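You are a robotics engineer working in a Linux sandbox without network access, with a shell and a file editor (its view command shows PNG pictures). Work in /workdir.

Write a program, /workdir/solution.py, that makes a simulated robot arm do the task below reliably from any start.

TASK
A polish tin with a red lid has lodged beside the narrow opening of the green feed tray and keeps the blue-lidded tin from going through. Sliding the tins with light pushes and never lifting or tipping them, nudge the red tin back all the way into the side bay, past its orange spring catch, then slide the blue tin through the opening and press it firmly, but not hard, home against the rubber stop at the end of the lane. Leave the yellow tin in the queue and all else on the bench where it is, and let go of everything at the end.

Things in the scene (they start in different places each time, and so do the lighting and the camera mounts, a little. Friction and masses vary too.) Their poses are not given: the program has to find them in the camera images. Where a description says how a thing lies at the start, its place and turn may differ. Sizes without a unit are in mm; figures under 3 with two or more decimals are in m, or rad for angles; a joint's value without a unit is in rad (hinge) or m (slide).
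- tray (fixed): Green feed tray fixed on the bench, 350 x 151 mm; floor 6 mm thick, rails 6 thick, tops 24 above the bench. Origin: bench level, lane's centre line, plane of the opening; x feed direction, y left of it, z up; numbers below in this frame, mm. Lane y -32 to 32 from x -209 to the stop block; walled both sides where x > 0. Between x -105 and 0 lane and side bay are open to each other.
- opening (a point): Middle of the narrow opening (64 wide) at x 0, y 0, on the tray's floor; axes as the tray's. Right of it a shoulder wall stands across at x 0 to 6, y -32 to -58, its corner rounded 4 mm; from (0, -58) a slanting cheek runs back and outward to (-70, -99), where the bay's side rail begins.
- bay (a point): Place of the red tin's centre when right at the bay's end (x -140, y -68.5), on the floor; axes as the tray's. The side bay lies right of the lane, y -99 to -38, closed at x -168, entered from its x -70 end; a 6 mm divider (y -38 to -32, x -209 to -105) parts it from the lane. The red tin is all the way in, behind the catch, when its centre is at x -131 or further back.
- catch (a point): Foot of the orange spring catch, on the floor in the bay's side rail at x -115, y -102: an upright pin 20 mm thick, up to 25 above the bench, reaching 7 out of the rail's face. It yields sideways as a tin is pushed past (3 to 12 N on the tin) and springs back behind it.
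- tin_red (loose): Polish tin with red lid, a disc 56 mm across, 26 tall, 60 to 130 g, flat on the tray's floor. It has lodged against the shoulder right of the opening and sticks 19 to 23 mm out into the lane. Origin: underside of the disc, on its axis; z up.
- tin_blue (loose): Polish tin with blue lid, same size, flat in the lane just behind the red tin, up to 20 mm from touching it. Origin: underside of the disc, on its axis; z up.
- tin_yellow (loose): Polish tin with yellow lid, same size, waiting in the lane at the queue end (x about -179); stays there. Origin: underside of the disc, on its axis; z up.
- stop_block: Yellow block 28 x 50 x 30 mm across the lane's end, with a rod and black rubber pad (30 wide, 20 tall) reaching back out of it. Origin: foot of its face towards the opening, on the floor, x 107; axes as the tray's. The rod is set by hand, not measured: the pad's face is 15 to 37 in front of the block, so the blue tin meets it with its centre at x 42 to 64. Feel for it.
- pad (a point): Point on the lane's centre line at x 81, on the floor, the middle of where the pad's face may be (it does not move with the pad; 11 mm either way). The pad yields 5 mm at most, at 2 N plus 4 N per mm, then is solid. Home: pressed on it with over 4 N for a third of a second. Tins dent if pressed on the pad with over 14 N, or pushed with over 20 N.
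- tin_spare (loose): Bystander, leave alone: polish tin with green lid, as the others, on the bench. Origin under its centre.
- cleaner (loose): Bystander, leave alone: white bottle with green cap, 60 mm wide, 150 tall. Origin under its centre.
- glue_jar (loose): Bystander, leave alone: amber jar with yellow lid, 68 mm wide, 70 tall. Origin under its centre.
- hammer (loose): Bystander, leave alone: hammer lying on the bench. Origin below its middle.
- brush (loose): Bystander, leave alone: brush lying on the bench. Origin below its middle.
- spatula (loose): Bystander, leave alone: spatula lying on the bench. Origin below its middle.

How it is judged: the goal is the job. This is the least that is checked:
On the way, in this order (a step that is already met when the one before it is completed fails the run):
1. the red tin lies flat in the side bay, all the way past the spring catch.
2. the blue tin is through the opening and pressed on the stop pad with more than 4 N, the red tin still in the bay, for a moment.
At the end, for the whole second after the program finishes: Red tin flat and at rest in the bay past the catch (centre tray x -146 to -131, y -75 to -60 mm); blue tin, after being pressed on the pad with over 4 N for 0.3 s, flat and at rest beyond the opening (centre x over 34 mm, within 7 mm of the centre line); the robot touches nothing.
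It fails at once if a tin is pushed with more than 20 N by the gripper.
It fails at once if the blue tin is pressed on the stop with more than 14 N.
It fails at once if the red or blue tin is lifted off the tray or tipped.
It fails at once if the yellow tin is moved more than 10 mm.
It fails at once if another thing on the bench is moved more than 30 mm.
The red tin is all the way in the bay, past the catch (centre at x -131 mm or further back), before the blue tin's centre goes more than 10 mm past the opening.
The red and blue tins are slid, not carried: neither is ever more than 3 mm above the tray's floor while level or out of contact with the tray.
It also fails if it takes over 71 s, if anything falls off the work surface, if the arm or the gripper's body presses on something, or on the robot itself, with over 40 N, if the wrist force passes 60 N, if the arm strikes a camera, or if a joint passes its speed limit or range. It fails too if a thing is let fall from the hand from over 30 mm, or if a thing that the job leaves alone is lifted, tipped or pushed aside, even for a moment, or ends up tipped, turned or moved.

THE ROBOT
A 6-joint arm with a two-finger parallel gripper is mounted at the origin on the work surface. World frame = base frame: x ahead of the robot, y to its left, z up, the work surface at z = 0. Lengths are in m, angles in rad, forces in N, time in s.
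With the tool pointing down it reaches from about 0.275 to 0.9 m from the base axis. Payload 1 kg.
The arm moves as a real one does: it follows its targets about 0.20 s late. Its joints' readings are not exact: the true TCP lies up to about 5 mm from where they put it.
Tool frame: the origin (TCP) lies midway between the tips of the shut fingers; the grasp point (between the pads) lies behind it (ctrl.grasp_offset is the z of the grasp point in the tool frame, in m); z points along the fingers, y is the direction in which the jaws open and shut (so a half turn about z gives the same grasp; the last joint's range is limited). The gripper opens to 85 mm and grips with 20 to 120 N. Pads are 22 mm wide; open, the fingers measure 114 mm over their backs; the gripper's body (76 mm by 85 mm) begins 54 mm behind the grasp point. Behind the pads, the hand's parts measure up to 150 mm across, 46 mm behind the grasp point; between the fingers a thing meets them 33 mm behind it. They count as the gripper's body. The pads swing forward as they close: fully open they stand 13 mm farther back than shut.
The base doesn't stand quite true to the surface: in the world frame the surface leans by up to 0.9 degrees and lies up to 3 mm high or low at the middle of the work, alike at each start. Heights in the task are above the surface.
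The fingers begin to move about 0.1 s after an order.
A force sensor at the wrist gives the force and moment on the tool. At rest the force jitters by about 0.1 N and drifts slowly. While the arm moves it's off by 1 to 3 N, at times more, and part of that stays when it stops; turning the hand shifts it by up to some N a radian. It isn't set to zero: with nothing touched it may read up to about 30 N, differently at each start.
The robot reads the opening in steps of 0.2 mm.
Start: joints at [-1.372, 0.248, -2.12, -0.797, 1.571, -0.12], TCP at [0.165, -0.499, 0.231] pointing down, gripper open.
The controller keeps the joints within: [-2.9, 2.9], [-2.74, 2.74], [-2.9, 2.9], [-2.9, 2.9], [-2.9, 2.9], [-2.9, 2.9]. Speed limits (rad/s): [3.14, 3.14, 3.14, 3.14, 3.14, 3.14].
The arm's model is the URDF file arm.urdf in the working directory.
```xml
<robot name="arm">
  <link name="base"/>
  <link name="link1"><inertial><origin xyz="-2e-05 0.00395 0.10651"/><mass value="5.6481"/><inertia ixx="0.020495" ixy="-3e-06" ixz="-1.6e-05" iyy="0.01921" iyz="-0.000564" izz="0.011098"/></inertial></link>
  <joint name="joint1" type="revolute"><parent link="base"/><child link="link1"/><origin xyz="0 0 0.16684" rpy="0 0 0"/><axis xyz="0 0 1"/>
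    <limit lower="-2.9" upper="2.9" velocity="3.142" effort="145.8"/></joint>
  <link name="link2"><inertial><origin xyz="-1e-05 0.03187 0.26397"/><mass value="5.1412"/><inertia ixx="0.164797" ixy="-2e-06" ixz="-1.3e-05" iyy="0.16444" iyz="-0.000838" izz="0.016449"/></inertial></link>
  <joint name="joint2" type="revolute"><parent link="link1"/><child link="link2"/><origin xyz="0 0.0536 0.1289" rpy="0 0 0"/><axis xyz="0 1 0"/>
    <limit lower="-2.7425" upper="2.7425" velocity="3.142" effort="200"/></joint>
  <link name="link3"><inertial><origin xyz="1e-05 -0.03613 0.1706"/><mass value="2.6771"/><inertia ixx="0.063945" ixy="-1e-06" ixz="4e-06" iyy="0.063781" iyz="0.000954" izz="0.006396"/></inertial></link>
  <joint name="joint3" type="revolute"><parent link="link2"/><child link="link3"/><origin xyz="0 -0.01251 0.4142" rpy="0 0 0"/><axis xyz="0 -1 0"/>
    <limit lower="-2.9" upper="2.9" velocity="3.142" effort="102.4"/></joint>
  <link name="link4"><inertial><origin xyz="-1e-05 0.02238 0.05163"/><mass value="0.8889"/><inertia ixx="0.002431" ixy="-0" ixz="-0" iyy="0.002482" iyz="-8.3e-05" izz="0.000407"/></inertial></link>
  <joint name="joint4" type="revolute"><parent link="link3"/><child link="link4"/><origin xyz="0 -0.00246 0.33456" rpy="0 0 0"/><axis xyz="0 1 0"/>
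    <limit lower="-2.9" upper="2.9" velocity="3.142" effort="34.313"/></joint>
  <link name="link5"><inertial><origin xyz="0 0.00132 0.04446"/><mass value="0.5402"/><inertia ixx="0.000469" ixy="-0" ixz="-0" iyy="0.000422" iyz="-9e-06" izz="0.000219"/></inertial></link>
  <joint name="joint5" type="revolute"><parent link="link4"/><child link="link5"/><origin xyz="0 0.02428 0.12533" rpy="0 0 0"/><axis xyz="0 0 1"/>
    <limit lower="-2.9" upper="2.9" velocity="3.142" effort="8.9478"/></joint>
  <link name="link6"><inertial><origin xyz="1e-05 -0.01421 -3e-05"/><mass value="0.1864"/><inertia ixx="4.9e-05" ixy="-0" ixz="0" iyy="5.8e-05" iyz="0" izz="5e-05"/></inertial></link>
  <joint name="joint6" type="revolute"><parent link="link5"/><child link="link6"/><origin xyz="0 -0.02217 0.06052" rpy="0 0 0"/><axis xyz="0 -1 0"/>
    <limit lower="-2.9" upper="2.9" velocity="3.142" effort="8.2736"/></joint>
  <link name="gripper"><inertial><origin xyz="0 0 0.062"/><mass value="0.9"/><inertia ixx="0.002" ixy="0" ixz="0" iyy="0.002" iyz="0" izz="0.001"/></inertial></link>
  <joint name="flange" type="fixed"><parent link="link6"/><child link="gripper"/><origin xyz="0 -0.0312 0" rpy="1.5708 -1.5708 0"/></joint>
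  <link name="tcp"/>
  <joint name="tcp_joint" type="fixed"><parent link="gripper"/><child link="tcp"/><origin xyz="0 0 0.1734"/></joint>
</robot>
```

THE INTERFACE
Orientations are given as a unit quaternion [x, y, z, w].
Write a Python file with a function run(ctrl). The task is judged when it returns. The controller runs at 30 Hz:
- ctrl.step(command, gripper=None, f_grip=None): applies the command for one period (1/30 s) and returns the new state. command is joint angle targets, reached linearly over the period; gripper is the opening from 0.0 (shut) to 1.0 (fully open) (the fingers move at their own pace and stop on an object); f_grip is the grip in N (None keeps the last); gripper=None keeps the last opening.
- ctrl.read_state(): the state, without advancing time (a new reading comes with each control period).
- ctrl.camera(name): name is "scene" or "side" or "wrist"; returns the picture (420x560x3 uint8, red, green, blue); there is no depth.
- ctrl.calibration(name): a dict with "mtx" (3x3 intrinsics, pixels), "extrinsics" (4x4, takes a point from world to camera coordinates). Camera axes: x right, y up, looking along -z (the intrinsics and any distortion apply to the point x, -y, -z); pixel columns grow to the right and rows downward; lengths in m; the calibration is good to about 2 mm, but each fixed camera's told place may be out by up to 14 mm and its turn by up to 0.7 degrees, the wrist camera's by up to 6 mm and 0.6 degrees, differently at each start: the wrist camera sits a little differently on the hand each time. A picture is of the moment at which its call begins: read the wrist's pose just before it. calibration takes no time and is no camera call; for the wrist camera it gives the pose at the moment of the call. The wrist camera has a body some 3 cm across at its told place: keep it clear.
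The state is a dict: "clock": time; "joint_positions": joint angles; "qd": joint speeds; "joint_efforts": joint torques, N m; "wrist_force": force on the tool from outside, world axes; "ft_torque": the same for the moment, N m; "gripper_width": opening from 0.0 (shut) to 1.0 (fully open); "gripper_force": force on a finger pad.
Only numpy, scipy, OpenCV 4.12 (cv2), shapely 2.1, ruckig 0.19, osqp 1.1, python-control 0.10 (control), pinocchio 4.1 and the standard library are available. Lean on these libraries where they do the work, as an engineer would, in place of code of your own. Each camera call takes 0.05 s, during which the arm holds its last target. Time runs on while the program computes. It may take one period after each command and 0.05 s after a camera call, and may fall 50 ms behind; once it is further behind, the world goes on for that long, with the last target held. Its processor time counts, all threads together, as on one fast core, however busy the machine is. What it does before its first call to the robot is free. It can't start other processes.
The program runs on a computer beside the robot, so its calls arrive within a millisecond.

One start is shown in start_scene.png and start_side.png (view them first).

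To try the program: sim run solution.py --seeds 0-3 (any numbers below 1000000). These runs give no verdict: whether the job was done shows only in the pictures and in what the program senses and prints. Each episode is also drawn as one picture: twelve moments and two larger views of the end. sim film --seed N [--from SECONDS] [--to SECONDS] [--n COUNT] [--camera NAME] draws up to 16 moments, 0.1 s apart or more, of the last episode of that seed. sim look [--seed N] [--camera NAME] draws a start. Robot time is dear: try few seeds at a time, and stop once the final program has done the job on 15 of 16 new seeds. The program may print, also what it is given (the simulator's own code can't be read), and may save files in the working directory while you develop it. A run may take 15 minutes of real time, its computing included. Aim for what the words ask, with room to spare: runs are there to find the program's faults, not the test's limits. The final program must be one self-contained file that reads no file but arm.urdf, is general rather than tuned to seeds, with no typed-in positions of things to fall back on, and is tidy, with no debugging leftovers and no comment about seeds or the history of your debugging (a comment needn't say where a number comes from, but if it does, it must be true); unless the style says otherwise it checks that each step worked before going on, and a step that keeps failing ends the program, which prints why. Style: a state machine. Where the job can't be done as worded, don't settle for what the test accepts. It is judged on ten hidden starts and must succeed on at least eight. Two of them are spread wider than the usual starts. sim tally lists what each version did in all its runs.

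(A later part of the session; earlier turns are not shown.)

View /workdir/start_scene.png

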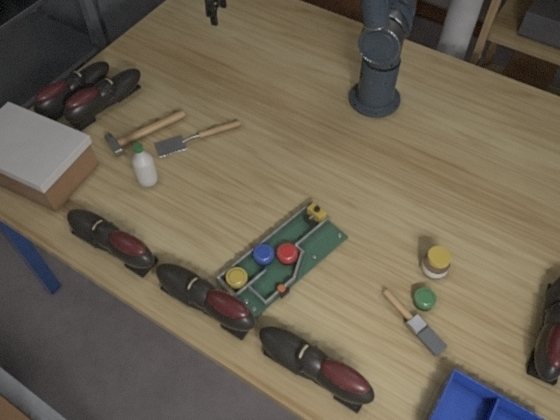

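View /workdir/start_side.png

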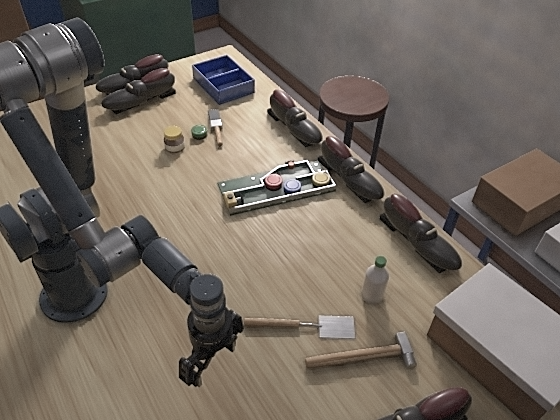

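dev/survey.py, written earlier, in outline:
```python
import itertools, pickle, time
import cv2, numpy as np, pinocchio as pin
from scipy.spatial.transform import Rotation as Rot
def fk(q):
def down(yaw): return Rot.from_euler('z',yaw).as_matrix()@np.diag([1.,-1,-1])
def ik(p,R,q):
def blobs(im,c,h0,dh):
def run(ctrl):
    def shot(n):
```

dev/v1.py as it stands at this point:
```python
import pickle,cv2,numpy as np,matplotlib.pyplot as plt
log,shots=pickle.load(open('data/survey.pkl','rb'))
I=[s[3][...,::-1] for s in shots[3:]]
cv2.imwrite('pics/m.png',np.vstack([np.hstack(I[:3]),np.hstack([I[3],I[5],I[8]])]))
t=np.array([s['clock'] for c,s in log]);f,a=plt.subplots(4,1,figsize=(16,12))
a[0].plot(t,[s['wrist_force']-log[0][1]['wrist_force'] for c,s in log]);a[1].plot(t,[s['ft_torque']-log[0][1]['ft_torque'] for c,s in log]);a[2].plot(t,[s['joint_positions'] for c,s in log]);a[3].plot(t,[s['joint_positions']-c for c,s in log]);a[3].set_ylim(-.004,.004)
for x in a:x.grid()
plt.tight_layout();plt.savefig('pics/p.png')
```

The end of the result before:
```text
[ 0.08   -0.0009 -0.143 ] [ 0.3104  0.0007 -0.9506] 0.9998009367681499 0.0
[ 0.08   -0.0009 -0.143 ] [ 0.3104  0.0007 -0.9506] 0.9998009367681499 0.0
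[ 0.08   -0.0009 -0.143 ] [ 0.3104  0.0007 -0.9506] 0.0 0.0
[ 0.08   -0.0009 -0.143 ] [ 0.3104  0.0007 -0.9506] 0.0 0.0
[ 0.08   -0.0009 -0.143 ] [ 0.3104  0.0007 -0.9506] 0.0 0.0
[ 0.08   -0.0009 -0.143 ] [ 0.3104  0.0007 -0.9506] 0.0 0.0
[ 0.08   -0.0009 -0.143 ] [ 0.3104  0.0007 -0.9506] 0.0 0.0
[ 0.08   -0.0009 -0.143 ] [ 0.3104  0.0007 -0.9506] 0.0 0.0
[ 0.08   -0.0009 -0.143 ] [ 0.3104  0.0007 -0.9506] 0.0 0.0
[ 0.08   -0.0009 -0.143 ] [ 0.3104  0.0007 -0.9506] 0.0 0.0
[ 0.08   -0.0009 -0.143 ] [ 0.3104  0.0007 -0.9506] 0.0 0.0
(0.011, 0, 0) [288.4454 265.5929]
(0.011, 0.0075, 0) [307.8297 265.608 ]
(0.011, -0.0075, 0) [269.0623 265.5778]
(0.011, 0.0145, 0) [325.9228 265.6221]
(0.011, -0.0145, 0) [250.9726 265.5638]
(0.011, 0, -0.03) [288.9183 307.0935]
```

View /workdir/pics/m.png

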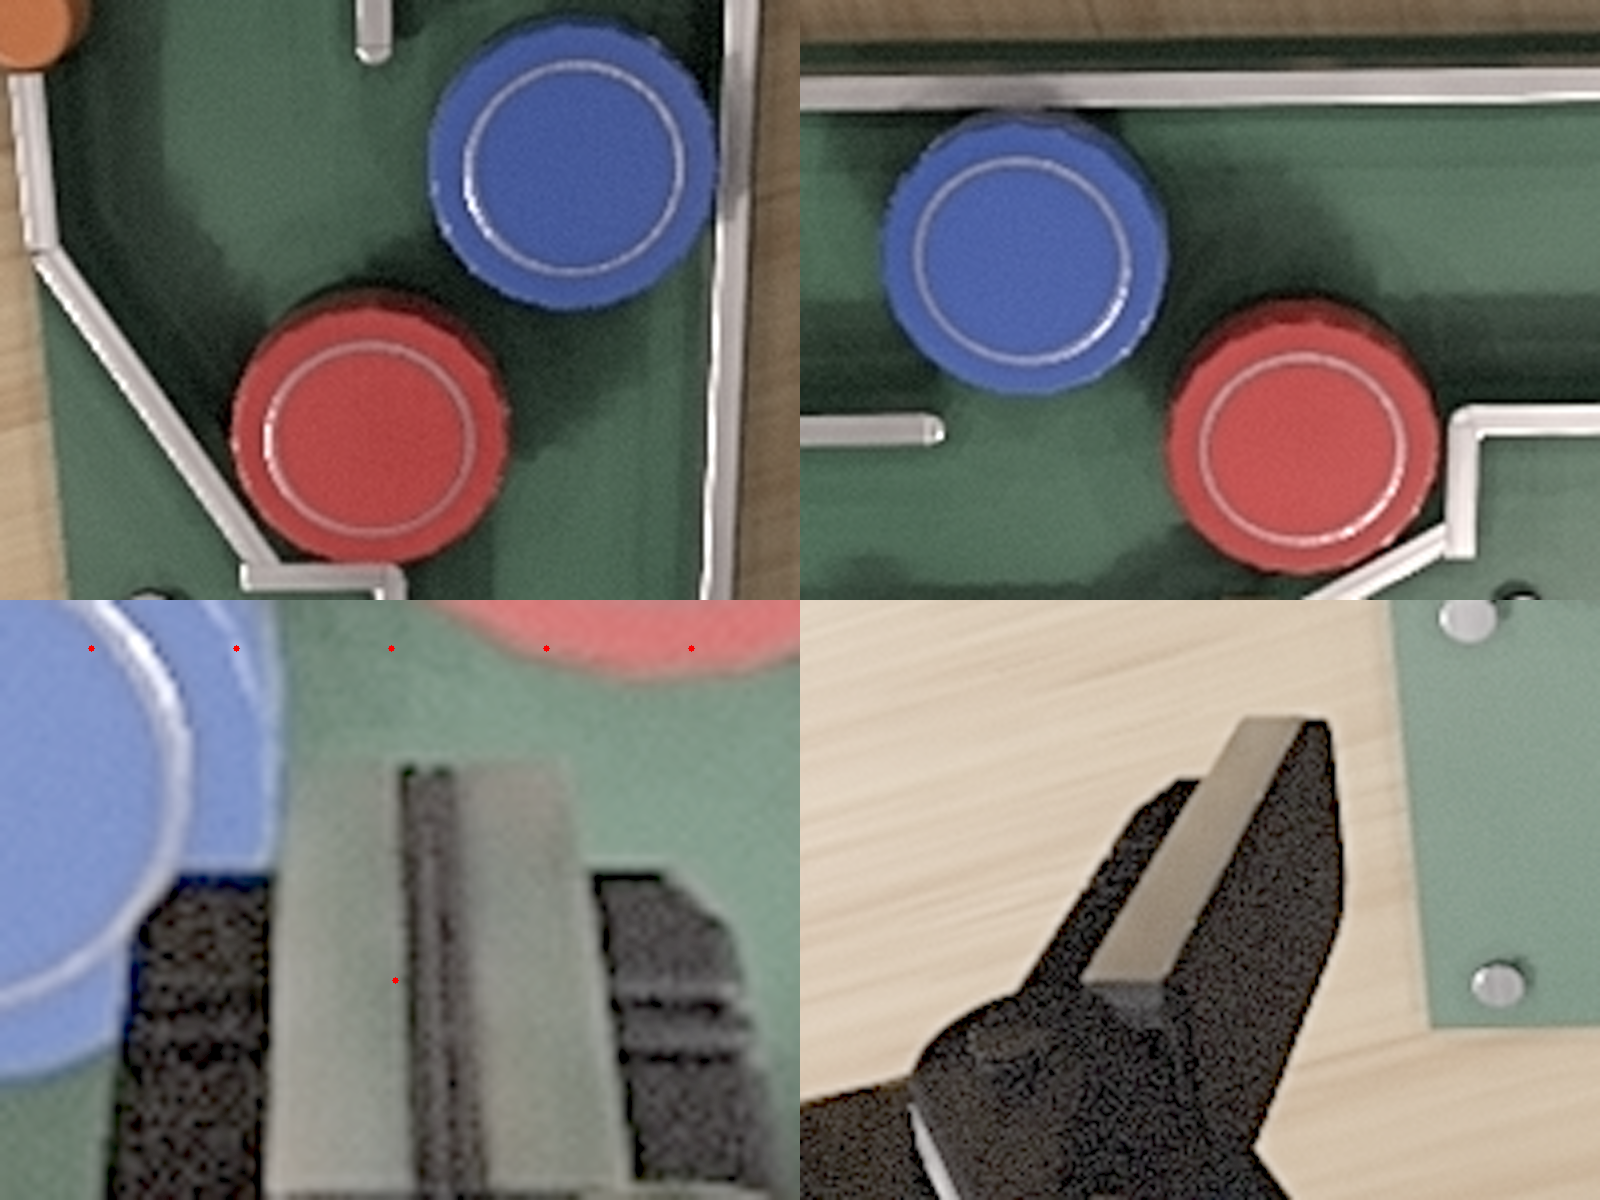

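```bash
cd /workdir; cat > solution.py <<'EOF'
"""Clear the jammed feed tray: red tin into the side bay, blue tin home against the stop.

A fixed camera finds the tray roughly. Wrist pictures of its rails then give both the tray's
pose and the wrist camera's true mount. The tins are pushed low down, with the flat edge of
the shut fingers, under a force guard, and are looked at again after each push.

Lengths are in mm, forces in N and headings in degrees. Places are in the tray's frame unless
said otherwise; poses are 4x4 matrices.
"""
import itertools
from collections import Counter, namedtuple

import cv2
import numpy as np
import pinocchio as pin
import ruckig
from scipy.ndimage import gaussian_filter1d, map_coordinates
from scipy.optimize import least_squares
from scipy.spatial.transform import Rotation
from shapely import MultiLineString, Point, affinity, box

PERIOD = 1 / 30
TIME_LIMIT = 71.0
MAX_TRIES = 3
JOINT_LIMITS = np.array([2.85, 2.69, 2.85, 2.85, 2.85, 2.85])

# The tray and the tins.
FLOOR_Z, RAIL_Z, LID_Z = 6.0, 24.0, 32.0
TIN_RADIUS = 28.0
RAIL_HALF = 3.0
RAILS = np.array([                       # centre lines
    [(-209, 35), (107, 35)],             # lane, left
    [(3, -35), (107, -35)],              # lane, right
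    [(3, -35), (3, -58)],                # shoulder
    [(1.5, -60.6), (-68.5, -101.6)],     # cheek
    [(-70, -102), (-168, -102)],         # side of the bay
    [(-171, -99), (-171, -38)],          # end of the bay
    [(-209, -35), (-108, -35)],          # divider
    [(-212, -32), (-212, 32)],           # end of the queue
])
TRAY_MIDDLE = np.array([-50.0, -33.0, RAIL_Z])
RED_LODGED = np.array([-28.0, -39.0])    # against the shoulder, 21 out into the lane
RED_IN_BAY_X = -134.0
PAD_NEAREST_X, PAD_FARTHEST_X = 42.0, 64.0
HUES = {"red": (0, 7), "blue": (113, 16), "yellow": (26, 9), "green": (70, 28)}

# The pusher: the shut fingers, seen from above.
TIP_HALF_LENGTH, TIP_HALF_WIDTH = 11.0, 8.0
PUSH_OFFSET = TIN_RADIUS + TIP_HALF_LENGTH
PUSH_Z, HOVER_Z = FLOOR_Z + 6.0, LID_Z + 14.0
LEAN = 1.5                               # the tip leads, so that it meets the tin low down
GOOD_CLEARANCE, LEAST_CLEARANCE = 4.0, 1.2

# Routes: x and y of the tin's centre, and the heading in which it is pushed there.
ROUTE_TO_CATCH = np.array([(-45, -52, 218), (-72, -67.5, 212), (-78, -70.5, 203),
                           (-89, -70.5, 185)])
ROUTE_PAST_CATCH = np.array([(-103, -67, 185), (-130, -67.5, 185)])
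ROUTE_TO_BAY_END = np.array([(-139.5, -68.5, 185)])
ROUTE_THROUGH_OPENING = np.array([(-35, 1, 0), (PAD_NEAREST_X - 6, 0, 0)])

# Forces.
TOUCH_LIMIT, SLIDE_LIMIT, CATCH_LIMIT = 4.0, 8.0, 16.5
PRESS_FORCE, PRESS_BAND, PRESS_LIMIT = 8.0, 1.5, 11.5
PRESS_TIME = 0.8


class StepFailed(Exception):
    """A step did not have the effect it should have had."""


# ---------------------------------------------------------------- geometry

def pose(position=(0, 0, 0), rotvec=(0, 0, 0)):
    result = np.eye(4)
    result[:3, :3] = Rotation.from_rotvec(rotvec, degrees=True).as_matrix()
    result[:3, 3] = position
    return result


def transform(matrix, points):
    return points @ matrix[:3, :3].T + matrix[:3, 3]


def at_height(xy, z):
    return np.concatenate([xy, np.full(xy.shape[:-1] + (1,), z)], axis=-1)


def direction(heading):
    return np.array([np.cos(np.radians(heading)), np.sin(np.radians(heading))])


def bearing(vector):
    return np.degrees(np.arctan2(vector[1], vector[0]))


def wrap(angle):
    return (angle + 180) % 360 - 180


def hand_down(position, heading):
    """Tool pose with the fingers pointing down and the tool's x axis along the heading."""
    return pose(position, (0, 0, heading)) @ pose(rotvec=(180, 0, 0))


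def behind(x, y, heading, gap=0.0):
    """Stance (x, y, z, heading) of the pusher behind a tin whose centre is at x, y."""
    return np.r_[(x, y) - (PUSH_OFFSET + gap) * direction(heading), PUSH_Z, heading]


def plan_entry(tins, colour, goal):
    """Stance at which to set the pusher down: clear of all, and facing the goal if it can."""
    rails = MultiLineString(RAILS.tolist())
    outline = box(-TIP_HALF_LENGTH, -TIP_HALF_WIDTH, TIP_HALF_LENGTH, TIP_HALF_WIDTH)
    way = goal[:2] + 10 * direction(goal[2]) - tins[colour]
    wanted = goal[2] + wrap(bearing(way) - goal[2])
    options = []
    for turn, gap in itertools.product(range(-30, 31, 3), (1.5, 2, 2.5, 3, 3.5, 4.5)):
        stance = behind(*tins[colour], wanted + turn, gap)
        shape = affinity.translate(affinity.rotate(outline, stance[3]), *stance[:2])
        clearance = min(shape.distance(rails) - RAIL_HALF,
                        *(shape.distance(Point(tin)) - TIN_RADIUS for tin in tins.values()))
        if clearance >= LEAST_CLEARANCE:
            options.append((min(clearance, GOOD_CLEARANCE) - 0.06 * abs(turn), stance))
    if not options:
        raise StepFailed(f"no room for the fingers behind the {colour} tin")
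    return max(options, key=lambda option: option[0])[1]


# ---------------------------------------------------------------- vision

Shot = namedtuple("Shot", "image mtx tool")
CAMERA_AXES = np.array([1.0, -1.0, -1.0])


class View(namedtuple("View", "image mtx camera")):
    """A picture with its camera's pose, in the frame in which points are given."""

    def project(self, points):
        rays = (transform(np.linalg.inv(self.camera), points) * CAMERA_AXES) @ self.mtx.T
        return rays[..., :2] / rays[..., 2:]

    def on_plane(self, pixels, z):
        rays = at_height(pixels, 1.0) @ np.linalg.inv(self.mtx).T * CAMERA_AXES
        rays = rays @ self.camera[:3, :3].T
        return self.camera[:2, 3] + rays[..., :2] * (z - self.camera[2, 3]) / rays[..., 2:]

    def sample(self, channel, xy, z):
        pixels = self.project(at_height(xy, z))
        return map_coordinates(channel, [pixels[..., 1], pixels[..., 0]], output=float,
                               order=1, cval=np.nan)

    def whiteness(self, xy):
        return self.sample(self.image.min(axis=2), xy, RAIL_Z)


def camera_pose(calibration):
    result = np.linalg.inv(calibration["extrinsics"])
    result[:3, 3] *= 1000
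    return result


def colour_mask(image, colour, saturation):
    hsv = cv2.cvtColor(cv2.GaussianBlur(image, (3, 3), 0), cv2.COLOR_RGB2HSV)
    hue, spread = HUES[colour]
    near = np.abs((np.arange(256) - hue + 90) % 180 - 90) <= spread
    return (near[hsv[..., 0]] & (hsv[..., 1] > saturation) & (hsv[..., 2] > 45)).astype(np.uint8)


def fit_lid(view, outline):
    """Centre of the lid with this outline, and the share of its rim that the outline follows."""
    centre = np.array(cv2.minEnclosingCircle(outline.astype(np.float32))[0])
    radial = outline - centre
    radial /= np.linalg.norm(radial, axis=1, keepdims=True) + 1e-9
    # Towards the camera the tin's side shows below the rim, so the outline counts for less.
    slant = (view.camera[:2, 3] - centre) / (view.camera[2, 3] - LID_Z)
    slack = 1 + 20 * np.clip(radial @ slant, 0, None)
    pixel = np.linalg.norm(view.camera[:3, 3] - np.r_[centre, LID_Z]) / view.mtx[0, 0]
    fit = least_squares(lambda c: (np.linalg.norm(outline - c, axis=1) - TIN_RADIUS) / slack,
                        centre, loss="cauchy", f_scale=pixel, ftol=1e-4)
    sectors = bearing((outline[np.abs(fit.fun) < 1.5 * pixel] - fit.x).T) // 15
    return fit.x, len(set(sectors)) / 24


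def find_lids(view, colour):
    """Centres of the tin-sized discs of a colour, the roundest first."""
    found = []
    for saturation in (110, 80, 50, 25):
        contours, _ = cv2.findContours(colour_mask(view.image, colour, saturation),
                                       cv2.RETR_LIST, cv2.CHAIN_APPROX_NONE)
        for contour in contours:
            if len(contour) < 30 or cv2.contourArea(contour, oriented=True) > 0:
                continue                 # a speck or a hole
            outline = view.on_plane(contour[:, 0].astype(float), LID_Z)
            if 0.55 < cv2.contourArea(outline.astype(np.float32)) / (np.pi * TIN_RADIUS**2) < 1.5:
                found.append(fit_lid(view, outline))
    lids = []
    for centre, share in sorted(found, key=lambda lid: -lid[1]):
        if share > 0.6 and all(np.linalg.norm(centre - lid) > TIN_RADIUS for lid in lids):
            lids.append(centre)
    return lids


def find_tins(views):
    """Centres of the tins seen in the tray, by colour."""
    low, high = RAILS.min(axis=(0, 1)), RAILS.max(axis=(0, 1))
    tins = {}
    for colour in ("red", "blue", "yellow"):
        seen = [lid for view in views for lid in find_lids(view, colour)
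                if np.all((low < lid) & (lid < high))]
        if seen:
            tins[colour] = np.median(seen, axis=0)
    return tins


def rough_tray(view):
    """The tray's pose from the jam: a red and a blue lid close together, on green."""
    green = colour_mask(view.image, "green", 20)
    floor = np.mgrid[-200:110:10, -95:30:10].reshape(2, -1).T
    options = []
    for red, blue in itertools.product(find_lids(view, "red"), find_lids(view, "blue")):
        apart = np.linalg.norm(red - blue)
        if 48 < apart < 100:
            heading = bearing(red - blue) + np.degrees(np.arcsin(-RED_LODGED[1] / apart))
            tray = pose((*red, 0), (0, 0, heading)) @ pose((*-RED_LODGED, 0))
            spots = transform(tray, at_height(floor, 0))[:, :2]
            options.append((np.mean(view.sample(green, spots, FLOOR_Z) > 0.5), tray))
    share, tray = max(options, key=lambda option: option[0], default=(0, None))
    if share < 0.15:
        raise StepFailed("no green tray with a red and a blue tin in sight")
    return tray


def rail_stations():
    """Points along the rails' centre lines, and the rails' normals there."""
    points, normals = [], []
    for start, end in RAILS:
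        length = np.linalg.norm(end - start)
        along = (end - start) / length
        for distance in np.arange(6, length - 4, 3 if length < 90 else 6):
            points.append(start + distance * along)
            normals.append((-along[1], along[0]))
    return np.array(points), np.array(normals)


def align_rails(view):
    """The shift and turn about the red tin that best lays the rails on the picture's."""
    points, normals = rail_stations()
    lines = points - RED_LODGED + np.array([0, -6, 6])[:, None, None] * normals
    shifts = np.mgrid[-8:9:2, -8:9:2].reshape(2, -1).T + RED_LODGED
    turns = np.arange(-18, 18.5, 1.0)
    turned = np.array([lines[:, ::2] @ pose(rotvec=(0, 0, turn))[:2, :2].T for turn in turns])
    white = view.whiteness(turned[:, None] + shifts[None, :, None, None])
    ridge = white[:, :, 0] - white[:, :, 1:].max(axis=2)
    score = np.nansum(np.clip(ridge, 0, 50), axis=-1)
    turn, shift = np.unravel_index(score.argmax(), score.shape)
    return pose((*shifts[shift], 0), (0, 0, turns[turn])) @ pose((*-RED_LODGED, 0))


def measure_rails(view, reach):
    """Stations at which a rail's bright top is seen within reach: points, normals, pixels."""
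    points, normals = rail_stations()
    step = 0.2
    offsets = np.arange(-reach - RAIL_HALF, reach + RAIL_HALF + step / 2, step)
    profiles = view.whiteness(points[:, None] + offsets[:, None] * normals[:, None])
    slope = gaussian_filter1d(profiles, 0.6 / step, axis=1, order=1, mode="nearest") / step
    width = round(2 * RAIL_HALF / step)
    edges = np.sqrt(np.clip(slope[:, :-width], 0, None) * np.clip(-slope[:, width:], 0, None))
    peak = edges.argmax(axis=1)
    good = (edges.max(axis=1) > 10) & (peak > 0) & (peak < edges.shape[1] - 1)
    seen = points + (offsets[peak] + RAIL_HALF)[:, None] * normals
    return points[good], normals[good], view.project(at_height(seen[good], RAIL_Z))


def view_from(shot, frame, mount):
    return View(shot.image, shot.mtx, np.linalg.inv(frame) @ shot.tool @ mount)


def calibrate(shots, tray, mount):
    """Fit the tray's pose and the camera's mount to the rails in all the wrist pictures."""
    spread = np.array([20, 20, 10, 1.5, 1.5, 10, 5, 5, 5, 0.6, 0.6, 0.6])

    def corrected(x):
        return tray @ pose(x[:3], x[3:6]), mount @ pose(x[6:9], x[9:])

    def views(x):
        frames = corrected(x)
        return [view_from(shot, *frames) for shot in shots]

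    def errors(x, rails):
        return np.concatenate([np.sum((view.on_plane(pixels, RAIL_Z) - points) * normals, axis=1)
                               for view, (points, normals, pixels) in zip(views(x), rails)])

    x = np.zeros(12)
    guesses = [view_from(shot, tray @ align_rails(view), mount)
               for shot, view in zip(shots, views(x))]
    for reach, scale in ((6, 2.0), (4, 0.7), (2.4, 0.4)):
        rails = [measure_rails(view, reach) for view in guesses]
        x = least_squares(lambda x: np.r_[errors(x, rails), 0.5 * x / spread], x,
                          x_scale=spread, loss="soft_l1", f_scale=scale, ftol=1e-4).x
        guesses = views(x)
    matched = np.sum(np.abs(errors(x, rails)) < 1.0) / (len(shots) * len(rail_stations()[0]))
    if matched < 0.4 or np.linalg.norm(x[6:9]) > 13:
        raise StepFailed(f"the rails do not fit the pictures ({matched:.0%} matched)")
    return corrected(x)


# ---------------------------------------------------------------- arm

class Arm:
    """Kinematics, free motion and sensing, in the world frame. The fingers stay shut."""

    def __init__(self, ctrl):
        self.model = pin.buildModelFromUrdf("arm.urdf")
        self.data = self.model.createData()
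        self.tcp = self.model.getFrameId("tcp")
        self.ctrl = ctrl
        self.state = ctrl.read_state()
        self.target = np.array(self.state["joint_positions"])
        self.bias = np.array(self.state["wrist_force"])

    def forward(self, joints):
        pin.framesForwardKinematics(self.model, self.data, np.asarray(joints))
        result = self.data.oMf[self.tcp].homogeneous.copy()
        result[:3, 3] *= 1000
        return result

    def inverse(self, tool, joints):
        for _ in range(50):
            now = self.forward(joints)
            error = np.r_[(tool[:3, 3] - now[:3, 3]) / 1000, pin.log3(tool[:3, :3] @ now[:3, :3].T)]
            if np.linalg.norm(error) < 1e-6 and np.all(np.abs(joints) < JOINT_LIMITS):
                return joints
            jacobian = pin.computeFrameJacobian(self.model, self.data, joints, self.tcp,
                                                pin.LOCAL_WORLD_ALIGNED)
            change = np.linalg.solve(jacobian.T @ jacobian + 1e-6 * np.eye(6), jacobian.T @ error)
            joints = joints + change / max(1.0, np.abs(change).max() / 0.3)
        raise StepFailed(f"cannot reach {tool[:3, 3].round()} in the world frame")

    def tool(self):
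        return self.forward(self.state["joint_positions"])

    def force(self):
        return self.state["wrist_force"] - self.bias

    def step(self, joints):
        self.target = np.array(joints)
        self.state = self.ctrl.step(self.target, gripper=0.0, f_grip=20.0)
        return self.state

    def servo(self, tool):
        self.step(self.inverse(tool, self.target))

    def settle(self):
        for tick in range(30):
            self.step(self.target)
            if tick >= 8 and np.abs(self.state["qd"]).max() < 0.004:
                break

    def tare(self):
        self.bias = np.mean([self.step(self.target)["wrist_force"] for _ in range(6)], axis=0)

    def move(self, tool):
        """Go to a tool pose through free space, and come to rest."""
        guess = self.target.copy()
        guess[0] = np.radians(bearing(tool[:2, 3]))
        guess[5] = np.radians(wrap(bearing(tool[:2, 3]) - bearing(tool[:2, 0])))
        request, trajectory = ruckig.InputParameter(6), ruckig.Trajectory(6)
        request.current_position = self.target.tolist()
        request.target_position = self.inverse(tool, guess).tolist()
        request.max_velocity = [1.1] * 5 + [2.0]
        request.max_acceleration = [2.5] * 5 + [6.0]
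        request.max_jerk = [12.0] * 5 + [30.0]
        ruckig.Ruckig(6).calculate(request, trajectory)
        for time in np.arange(PERIOD, trajectory.duration + PERIOD, PERIOD):
            self.step(trajectory.at_time(min(time, trajectory.duration))[0])
        self.settle()

    def shoot(self):
        self.state = self.ctrl.read_state()
        mtx = np.array(self.ctrl.calibration("wrist")["mtx"])
        return Shot(self.ctrl.camera("wrist"), mtx, self.tool())


class Pusher:
    """Guarded moves of the fingertips in the tray, from one stance to the next."""

    def __init__(self, arm, tray, stance):
        self.arm, self.tray = arm, tray
        self.stance = np.r_[stance[:2], HOVER_Z, stance[3]]
        # Either edge of the fingers will do: take the one that turns the wrist less.
        turn = wrap(stance[3] + bearing(tray[:2, 0]) - bearing(tray[:2, 3]))
        self.edge = pose(rotvec=(0, LEAN, 0)) @ pose(rotvec=(0, 0, 180 * (abs(turn) > 90)))

    def tool(self, stance):
        return self.tray @ hand_down(stance[:3], stance[3]) @ self.edge

    def go(self, stance):
        self.stance = stance
        self.arm.servo(self.tool(stance))

    def position(self):
        return transform(np.linalg.inv(self.tray), self.arm.tool()[:3, 3])

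    def tin(self):
        """Centre of a tin that the pusher is touching."""
        return self.position()[:2] + PUSH_OFFSET * direction(self.stance[3])

    def follow(self, stances, speed, limit=np.inf):
        """Move through the stances, slower as the force grows; False if it reaches the limit."""
        path = np.vstack([self.stance, stances])
        lengths = np.linalg.norm(np.diff(path, axis=0) * (1, 1, 1, 0.3), axis=1)
        marks = np.r_[0, np.cumsum(lengths)]
        done = pace = 0.0
        while done < marks[-1]:
            load = np.linalg.norm(self.arm.force()) / limit
            if load > 1:
                self.go(np.r_[self.position(), self.stance[3]])
                return False
            pace = min(pace + 4 * speed * PERIOD, np.sqrt(8 * speed * (marks[-1] - done)),
                       speed * np.clip(1.3 - 1.5 * load, 0.15, 1))
            done += pace * PERIOD
            self.go(np.array([np.interp(done, marks, column) for column in path.T]))
        return True

    def enter(self):
        self.arm.move(self.tool(self.stance + (0, 0, 10, 0)))
        self.arm.tare()
        x, y, _, heading = self.stance
        if not (self.follow([(x, y, LID_Z + 5, heading)], 50, SLIDE_LIMIT)
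                and self.follow([(x, y, PUSH_Z, heading)], 18, TOUCH_LIMIT)):
            raise StepFailed("the fingers met something on the way down")

    def push(self, route, speed, limit):
        """Push the tin along what is left of the route; False if it is blocked."""
        tin = self.stance[:2] + PUSH_OFFSET * direction(self.stance[3])
        stances = [behind(*point) for point in route if (point[:2] - tin) @ direction(point[2]) > 2]
        return not stances or self.follow(stances, speed, limit)

    def back_off(self, distance, speed):
        self.follow([self.stance - np.r_[distance * direction(self.stance[3]), 0, 0]], speed)

    def rezero(self):
        """Zero the force reading, just clear of the tin."""
        self.back_off(1.0, 15)
        self.arm.settle()
        self.arm.tare()

    def press(self):
        """Feel along the lane for the pad and hold the tin on it; gives the force held."""
        deadline = self.arm.state["clock"] + 12
        held = []
        while len(held) * PERIOD < PRESS_TIME:
            force = -self.arm.force() @ self.tray[:3, 0]
            if force > PRESS_LIMIT:
                raise StepFailed(f"the force on the blue tin jumped to {force:.1f} N")
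            if self.tin()[0] > PAD_FARTHEST_X + 9 or self.arm.state["clock"] > deadline:
                raise StepFailed("no steady contact with the pad")
            held = held + [force] if abs(force - PRESS_FORCE) < PRESS_BAND else []
            speed = 6.0 if force < 2.0 else 0.4 * (PRESS_FORCE - force)
            self.go(self.stance + (speed * PERIOD, 0, 0, 0))
        return np.mean(held)

    def leave(self, distance):
        """Back away from the tin before rising, so as not to drag it up."""
        self.back_off(distance, 12)
        self.follow([np.r_[self.stance[:2], HOVER_Z + 10, self.stance[3]]], 80)


# ---------------------------------------------------------------- state machine

class Job:
    """Each state is a method that returns the next state, or raises StepFailed."""

    def __init__(self, ctrl):
        self.arm = Arm(ctrl)
        self.ctrl = ctrl
        self.mount = np.linalg.inv(self.arm.tool()) @ camera_pose(ctrl.calibration("wrist"))
        self.cameras = itertools.cycle(("scene", "side"))
        self.tray = None
        self.tins = {}
        self.pusher = None
        self.entry = None
        self.pressed_at = None

    def run(self):
        # State: the seconds it needs at the least, and where to go on if it fails.
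        states = {
            self.find_tray: (1, self.find_tray),
            self.survey: (12, self.find_tray),
            self.steer_red: (10, self.inspect),
            self.latch_red: (8, self.inspect),
            self.feed_blue: (11, self.inspect),
            self.press_blue: (7, self.inspect),
            self.inspect: (2.5, self.inspect),
        }
        tries = Counter()
        state, trouble = self.find_tray, "none"
        while state is not None:
            needs, recovery = states[state]
            tries[state] += 1
            if tries[state] > MAX_TRIES:
                return self.give_up(f"{state.__name__} keeps failing (last fault: {trouble})")
            if self.arm.state["clock"] + needs > TIME_LIMIT:
                return self.give_up(f"no time left for {state.__name__} (last fault: {trouble})")
            try:
                state = state()
                tries[self.inspect] = 0
            except StepFailed as failure:
                trouble = failure
                self.report(f"{state.__name__} failed: {failure}")
                self.let_go()
                state = recovery
        return self.report("done: the red tin is in the bay and the blue tin is home")

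    def report(self, message):
        print(f"[{self.arm.state['clock']:5.1f} s] {message}")

    def give_up(self, reason):
        self.let_go()
        self.report(f"giving up: {reason}")

    def look(self, turn, roll=0.0, distance=330.0):
        """Wrist picture of the tray, the hand turned from the direction away from the base."""
        aim = transform(self.tray, TRAY_MIDDLE)
        tool = hand_down((0, 0, 0), bearing(aim) + turn) @ pose(rotvec=(roll, 0, 0))
        # The tray is put above the middle of the picture, clear of the fingers.
        tool[:3, 3] = aim - transform(tool @ self.mount, np.array([0, 25, -distance]))
        self.arm.move(tool)
        return self.arm.shoot()

    def locate_tins(self, shots):
        seen = find_tins([view_from(shot, self.tray, self.mount) for shot in shots])
        self.report("tins: " + ", ".join(f"{name} ({x:.1f}, {y:.1f})"
                                         for name, (x, y) in seen.items()))
        self.tins.update(seen)
        if not ("red" in seen and "blue" in seen and "yellow" in self.tins):
            raise StepFailed("not all the tins can be seen in the tray")

    def get_behind(self, colour, route):
        tin = self.tins[colour]
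        goal = next((point for point in route if (point[:2] - tin) @ direction(point[2]) > 8),
                    route[-1])
        self.entry = plan_entry(self.tins, colour, goal)
        self.pusher = Pusher(self.arm, self.tray, self.entry)
        self.pusher.enter()

    def let_go(self):
        pusher, self.pusher = self.pusher, None
        if pusher is not None and pusher.position()[2] < HOVER_Z:
            pusher.leave(min(6.0, np.linalg.norm(pusher.stance[:2] - self.entry[:2])))

    def find_tray(self):
        name = next(self.cameras)
        calibration = self.ctrl.calibration(name)
        self.tray = rough_tray(View(self.ctrl.camera(name), np.array(calibration["mtx"]),
                                    camera_pose(calibration)))
        return self.survey

    def survey(self):
        shots = [self.look(-85, distance=350)]
        self.tray = rough_tray(view_from(shots[0], np.eye(4), self.mount))
        shots += [self.look(-20, roll=20), self.look(20, roll=-20), self.look(85, distance=280)]
        self.tray, self.mount = calibrate(shots, self.tray, self.mount)
        self.locate_tins(shots)
        return self.steer_red

    def steer_red(self):
        self.get_behind("red", np.vstack([ROUTE_TO_CATCH, ROUTE_PAST_CATCH, ROUTE_TO_BAY_END]))
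        if not self.pusher.push(ROUTE_TO_CATCH, 25, SLIDE_LIMIT):
            raise StepFailed("the red tin stuck on its way to the bay")
        return self.latch_red

    def latch_red(self):
        self.pusher.rezero()
        if not self.pusher.push(ROUTE_PAST_CATCH, 12, CATCH_LIMIT):
            raise StepFailed("the catch does not yield to a safe push")
        self.pusher.push(ROUTE_TO_BAY_END, 8, TOUCH_LIMIT)    # the end wall may stop it early
        self.arm.settle()
        self.let_go()
        return self.inspect

    def feed_blue(self):
        self.get_behind("blue", np.vstack([ROUTE_THROUGH_OPENING, (PAD_FARTHEST_X + 50, 0, 0)]))
        if not self.pusher.push(ROUTE_THROUGH_OPENING, 30, SLIDE_LIMIT):
            raise StepFailed("the blue tin stuck on its way through the opening")
        return self.press_blue

    def press_blue(self):
        self.pusher.rezero()
        force = self.pusher.press()
        x = self.pusher.tin()[0]
        if x < PAD_NEAREST_X - 3:
            raise StepFailed(f"the blue tin stopped at x {x:.0f}, short of the pad")
        self.pressed_at = x
        self.report(f"pressed the blue tin home with {force:.1f} N at x {x:.1f}")
        self.let_go()
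        return self.inspect

    def inspect(self):
        """See where the tins are, with the tray across the picture, and choose what is next."""
        along = bearing(self.tray[:2, 0]) - bearing(transform(self.tray, TRAY_MIDDLE))
        self.locate_tins([self.look(along % 180 - 90, distance=300)])
        if self.tins["red"][0] > RED_IN_BAY_X or self.tins["red"][1] > -60:
            return self.steer_red
        if self.pressed_at is None or self.tins["blue"][0] < self.pressed_at - 7:
            return self.feed_blue
        return None


def run(ctrl):
    cv2.setNumThreads(1)
    Job(ctrl).run()
EOF
cat > dev/t1.py <<'EOF'
import pickle,sys,time;sys.path.insert(0,'.');sys.path.insert(0,'dev')
from solution import *
from survey import fk
cv2.setNumThreads(1)
np.set_printoptions(precision=2,suppress=True)
log,sh=pickle.load(open('data/survey.pkl','rb'))
def F(s):
    T=fk(s['joint_positions']);T[:3,3]*=1000;return T
def d(T): return T[:3,3],Rotation.from_matrix(T[:3,:3]).as_euler('xyz',degrees=True)
for n,s,c,im in sh[:2]:
    t=time.time()
    try: print(n,d(rough_tray(View(im,c['mtx'],camera_pose(c)))),time.time()-t)
    except StepFailed as e: print(n,e)
for i in range(1,7): print(d(rough_tray(View(cv2.imread(f'pics/look_{i}.png')[...,::-1].copy(),sh[0][2]['mtx'],camera_pose(sh[0][2])))))
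shots=[Shot(im,c['mtx'],F(s)) for n,s,c,im in [sh[i] for i in (4,5,6,8)]]
m0=np.linalg.inv(shots[0].tool)@camera_pose(sh[4][2])
tr=rough_tray(view_from(shots[1],np.eye(4),m0));print(d(tr))
t=time.time();tr,m=calibrate(shots,tr,m0);print(time.time()-t,d(tr),d(m),d(m0))
O=[]
for s in shots:
    v=view_from(s,tr,m);t=time.time();print(find_tins([v]),time.time()-t)
    p,n,px=measure_rails(v,2.4);e=np.sum((v.on_plane(px,24)-p)*n,1);print(len(p),len(rail_stations()[0]),e.std(),np.median(abs(e)))
    im=cv2.resize(s.image[...,::-1],None,fx=1.5,fy=1.5)
    for u,k in zip(v.project(at_height(p,24)),e): cv2.circle(im,tuple(((u+.5)*1.5).astype(int)),1,(255,0,0) if abs(k)<.4 else (0,0,255),-1)
    for u in View(None,s.mtx,m).project(np.array([[11,7.5,0],[11,0,0],[11,-7.5,0.]])): cv2.circle(im,tuple(((u+.5)*1.5).astype(int)),2,(255,0,255),-1)
    O.append(im)
cv2.imwrite('pics/m.png',np.vstack([np.hstack(O[:2]),np.hstack(O[2:])]))
EOF
python3 dev/t1.py
```

View /workdir/pics/m.png

```text
scene (array([566.16, -48.22,   0.  ]), array([  0.  ,   0.  , 166.48])) 0.028450727462768555
side (array([570.52, -49.54,   0.  ]), array([  0.  ,   0.  , 163.08])) 0.02867722511291504
(array([566.16, -48.22,   0.  ]), array([  0.  ,   0.  , 166.48]))
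(array([587.  , -50.68,   0.  ]), array([   0.  ,    0.  , -168.24]))
(array([546.65,  60.51,   0.  ]), array([  0. ,   0. , 163.9]))
(array([528.28, -20.57,   0.  ]), array([  0.  ,   0.  , 179.46]))
(array([629.59, -56.36,   0.  ]), array([  0.  ,   0.  , 161.63]))
(array([543.61,   6.34,   0.  ]), array([  0.  ,   0.  , 166.89]))
(array([584.41, -45.46,   0.  ]), array([  0.  ,   0.  , 160.99]))
0.3784217834472656 (array([581.8 , -50.  ,   2.53]), array([  0.2 ,   0.49, 163.03])) (array([  82.42,   -4.05, -142.28]), array([162.06,   0.43,  89.56])) (array([  79.96,   -0.88, -143.02]), array([161.92,  -0.05,  89.97]))
{'red': array([-30.75, -37.75]), 'blue': array([-85.21,   2.68]), 'yellow': array([-177.71,   -2.84])} 0.06110358238220215
124 162 0.11909299962564737 2.842170943040401e-14
{'red': array([-30.43, -37.84]), 'blue': array([-85.7 ,   2.64]), 'yellow': array([-176.67,   -0.65])} 0.05079317092895508
138 162 0.24775827532288314 0.09999999999999432
{'red': array([-30.72, -37.64]), 'blue': array([-84.53,   3.  ]), 'yellow': array([-175.58,   -3.83])} 0.05084824562072754
129 162 0.2271304600855748 2.1546630570704515e-14
{'red': array([-30.47, -37.58]), 'blue': array([-85.27,   2.9 ])} 0.07784557342529297
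96 162 0.22820822302352245 1.4210854715202004e-14
```

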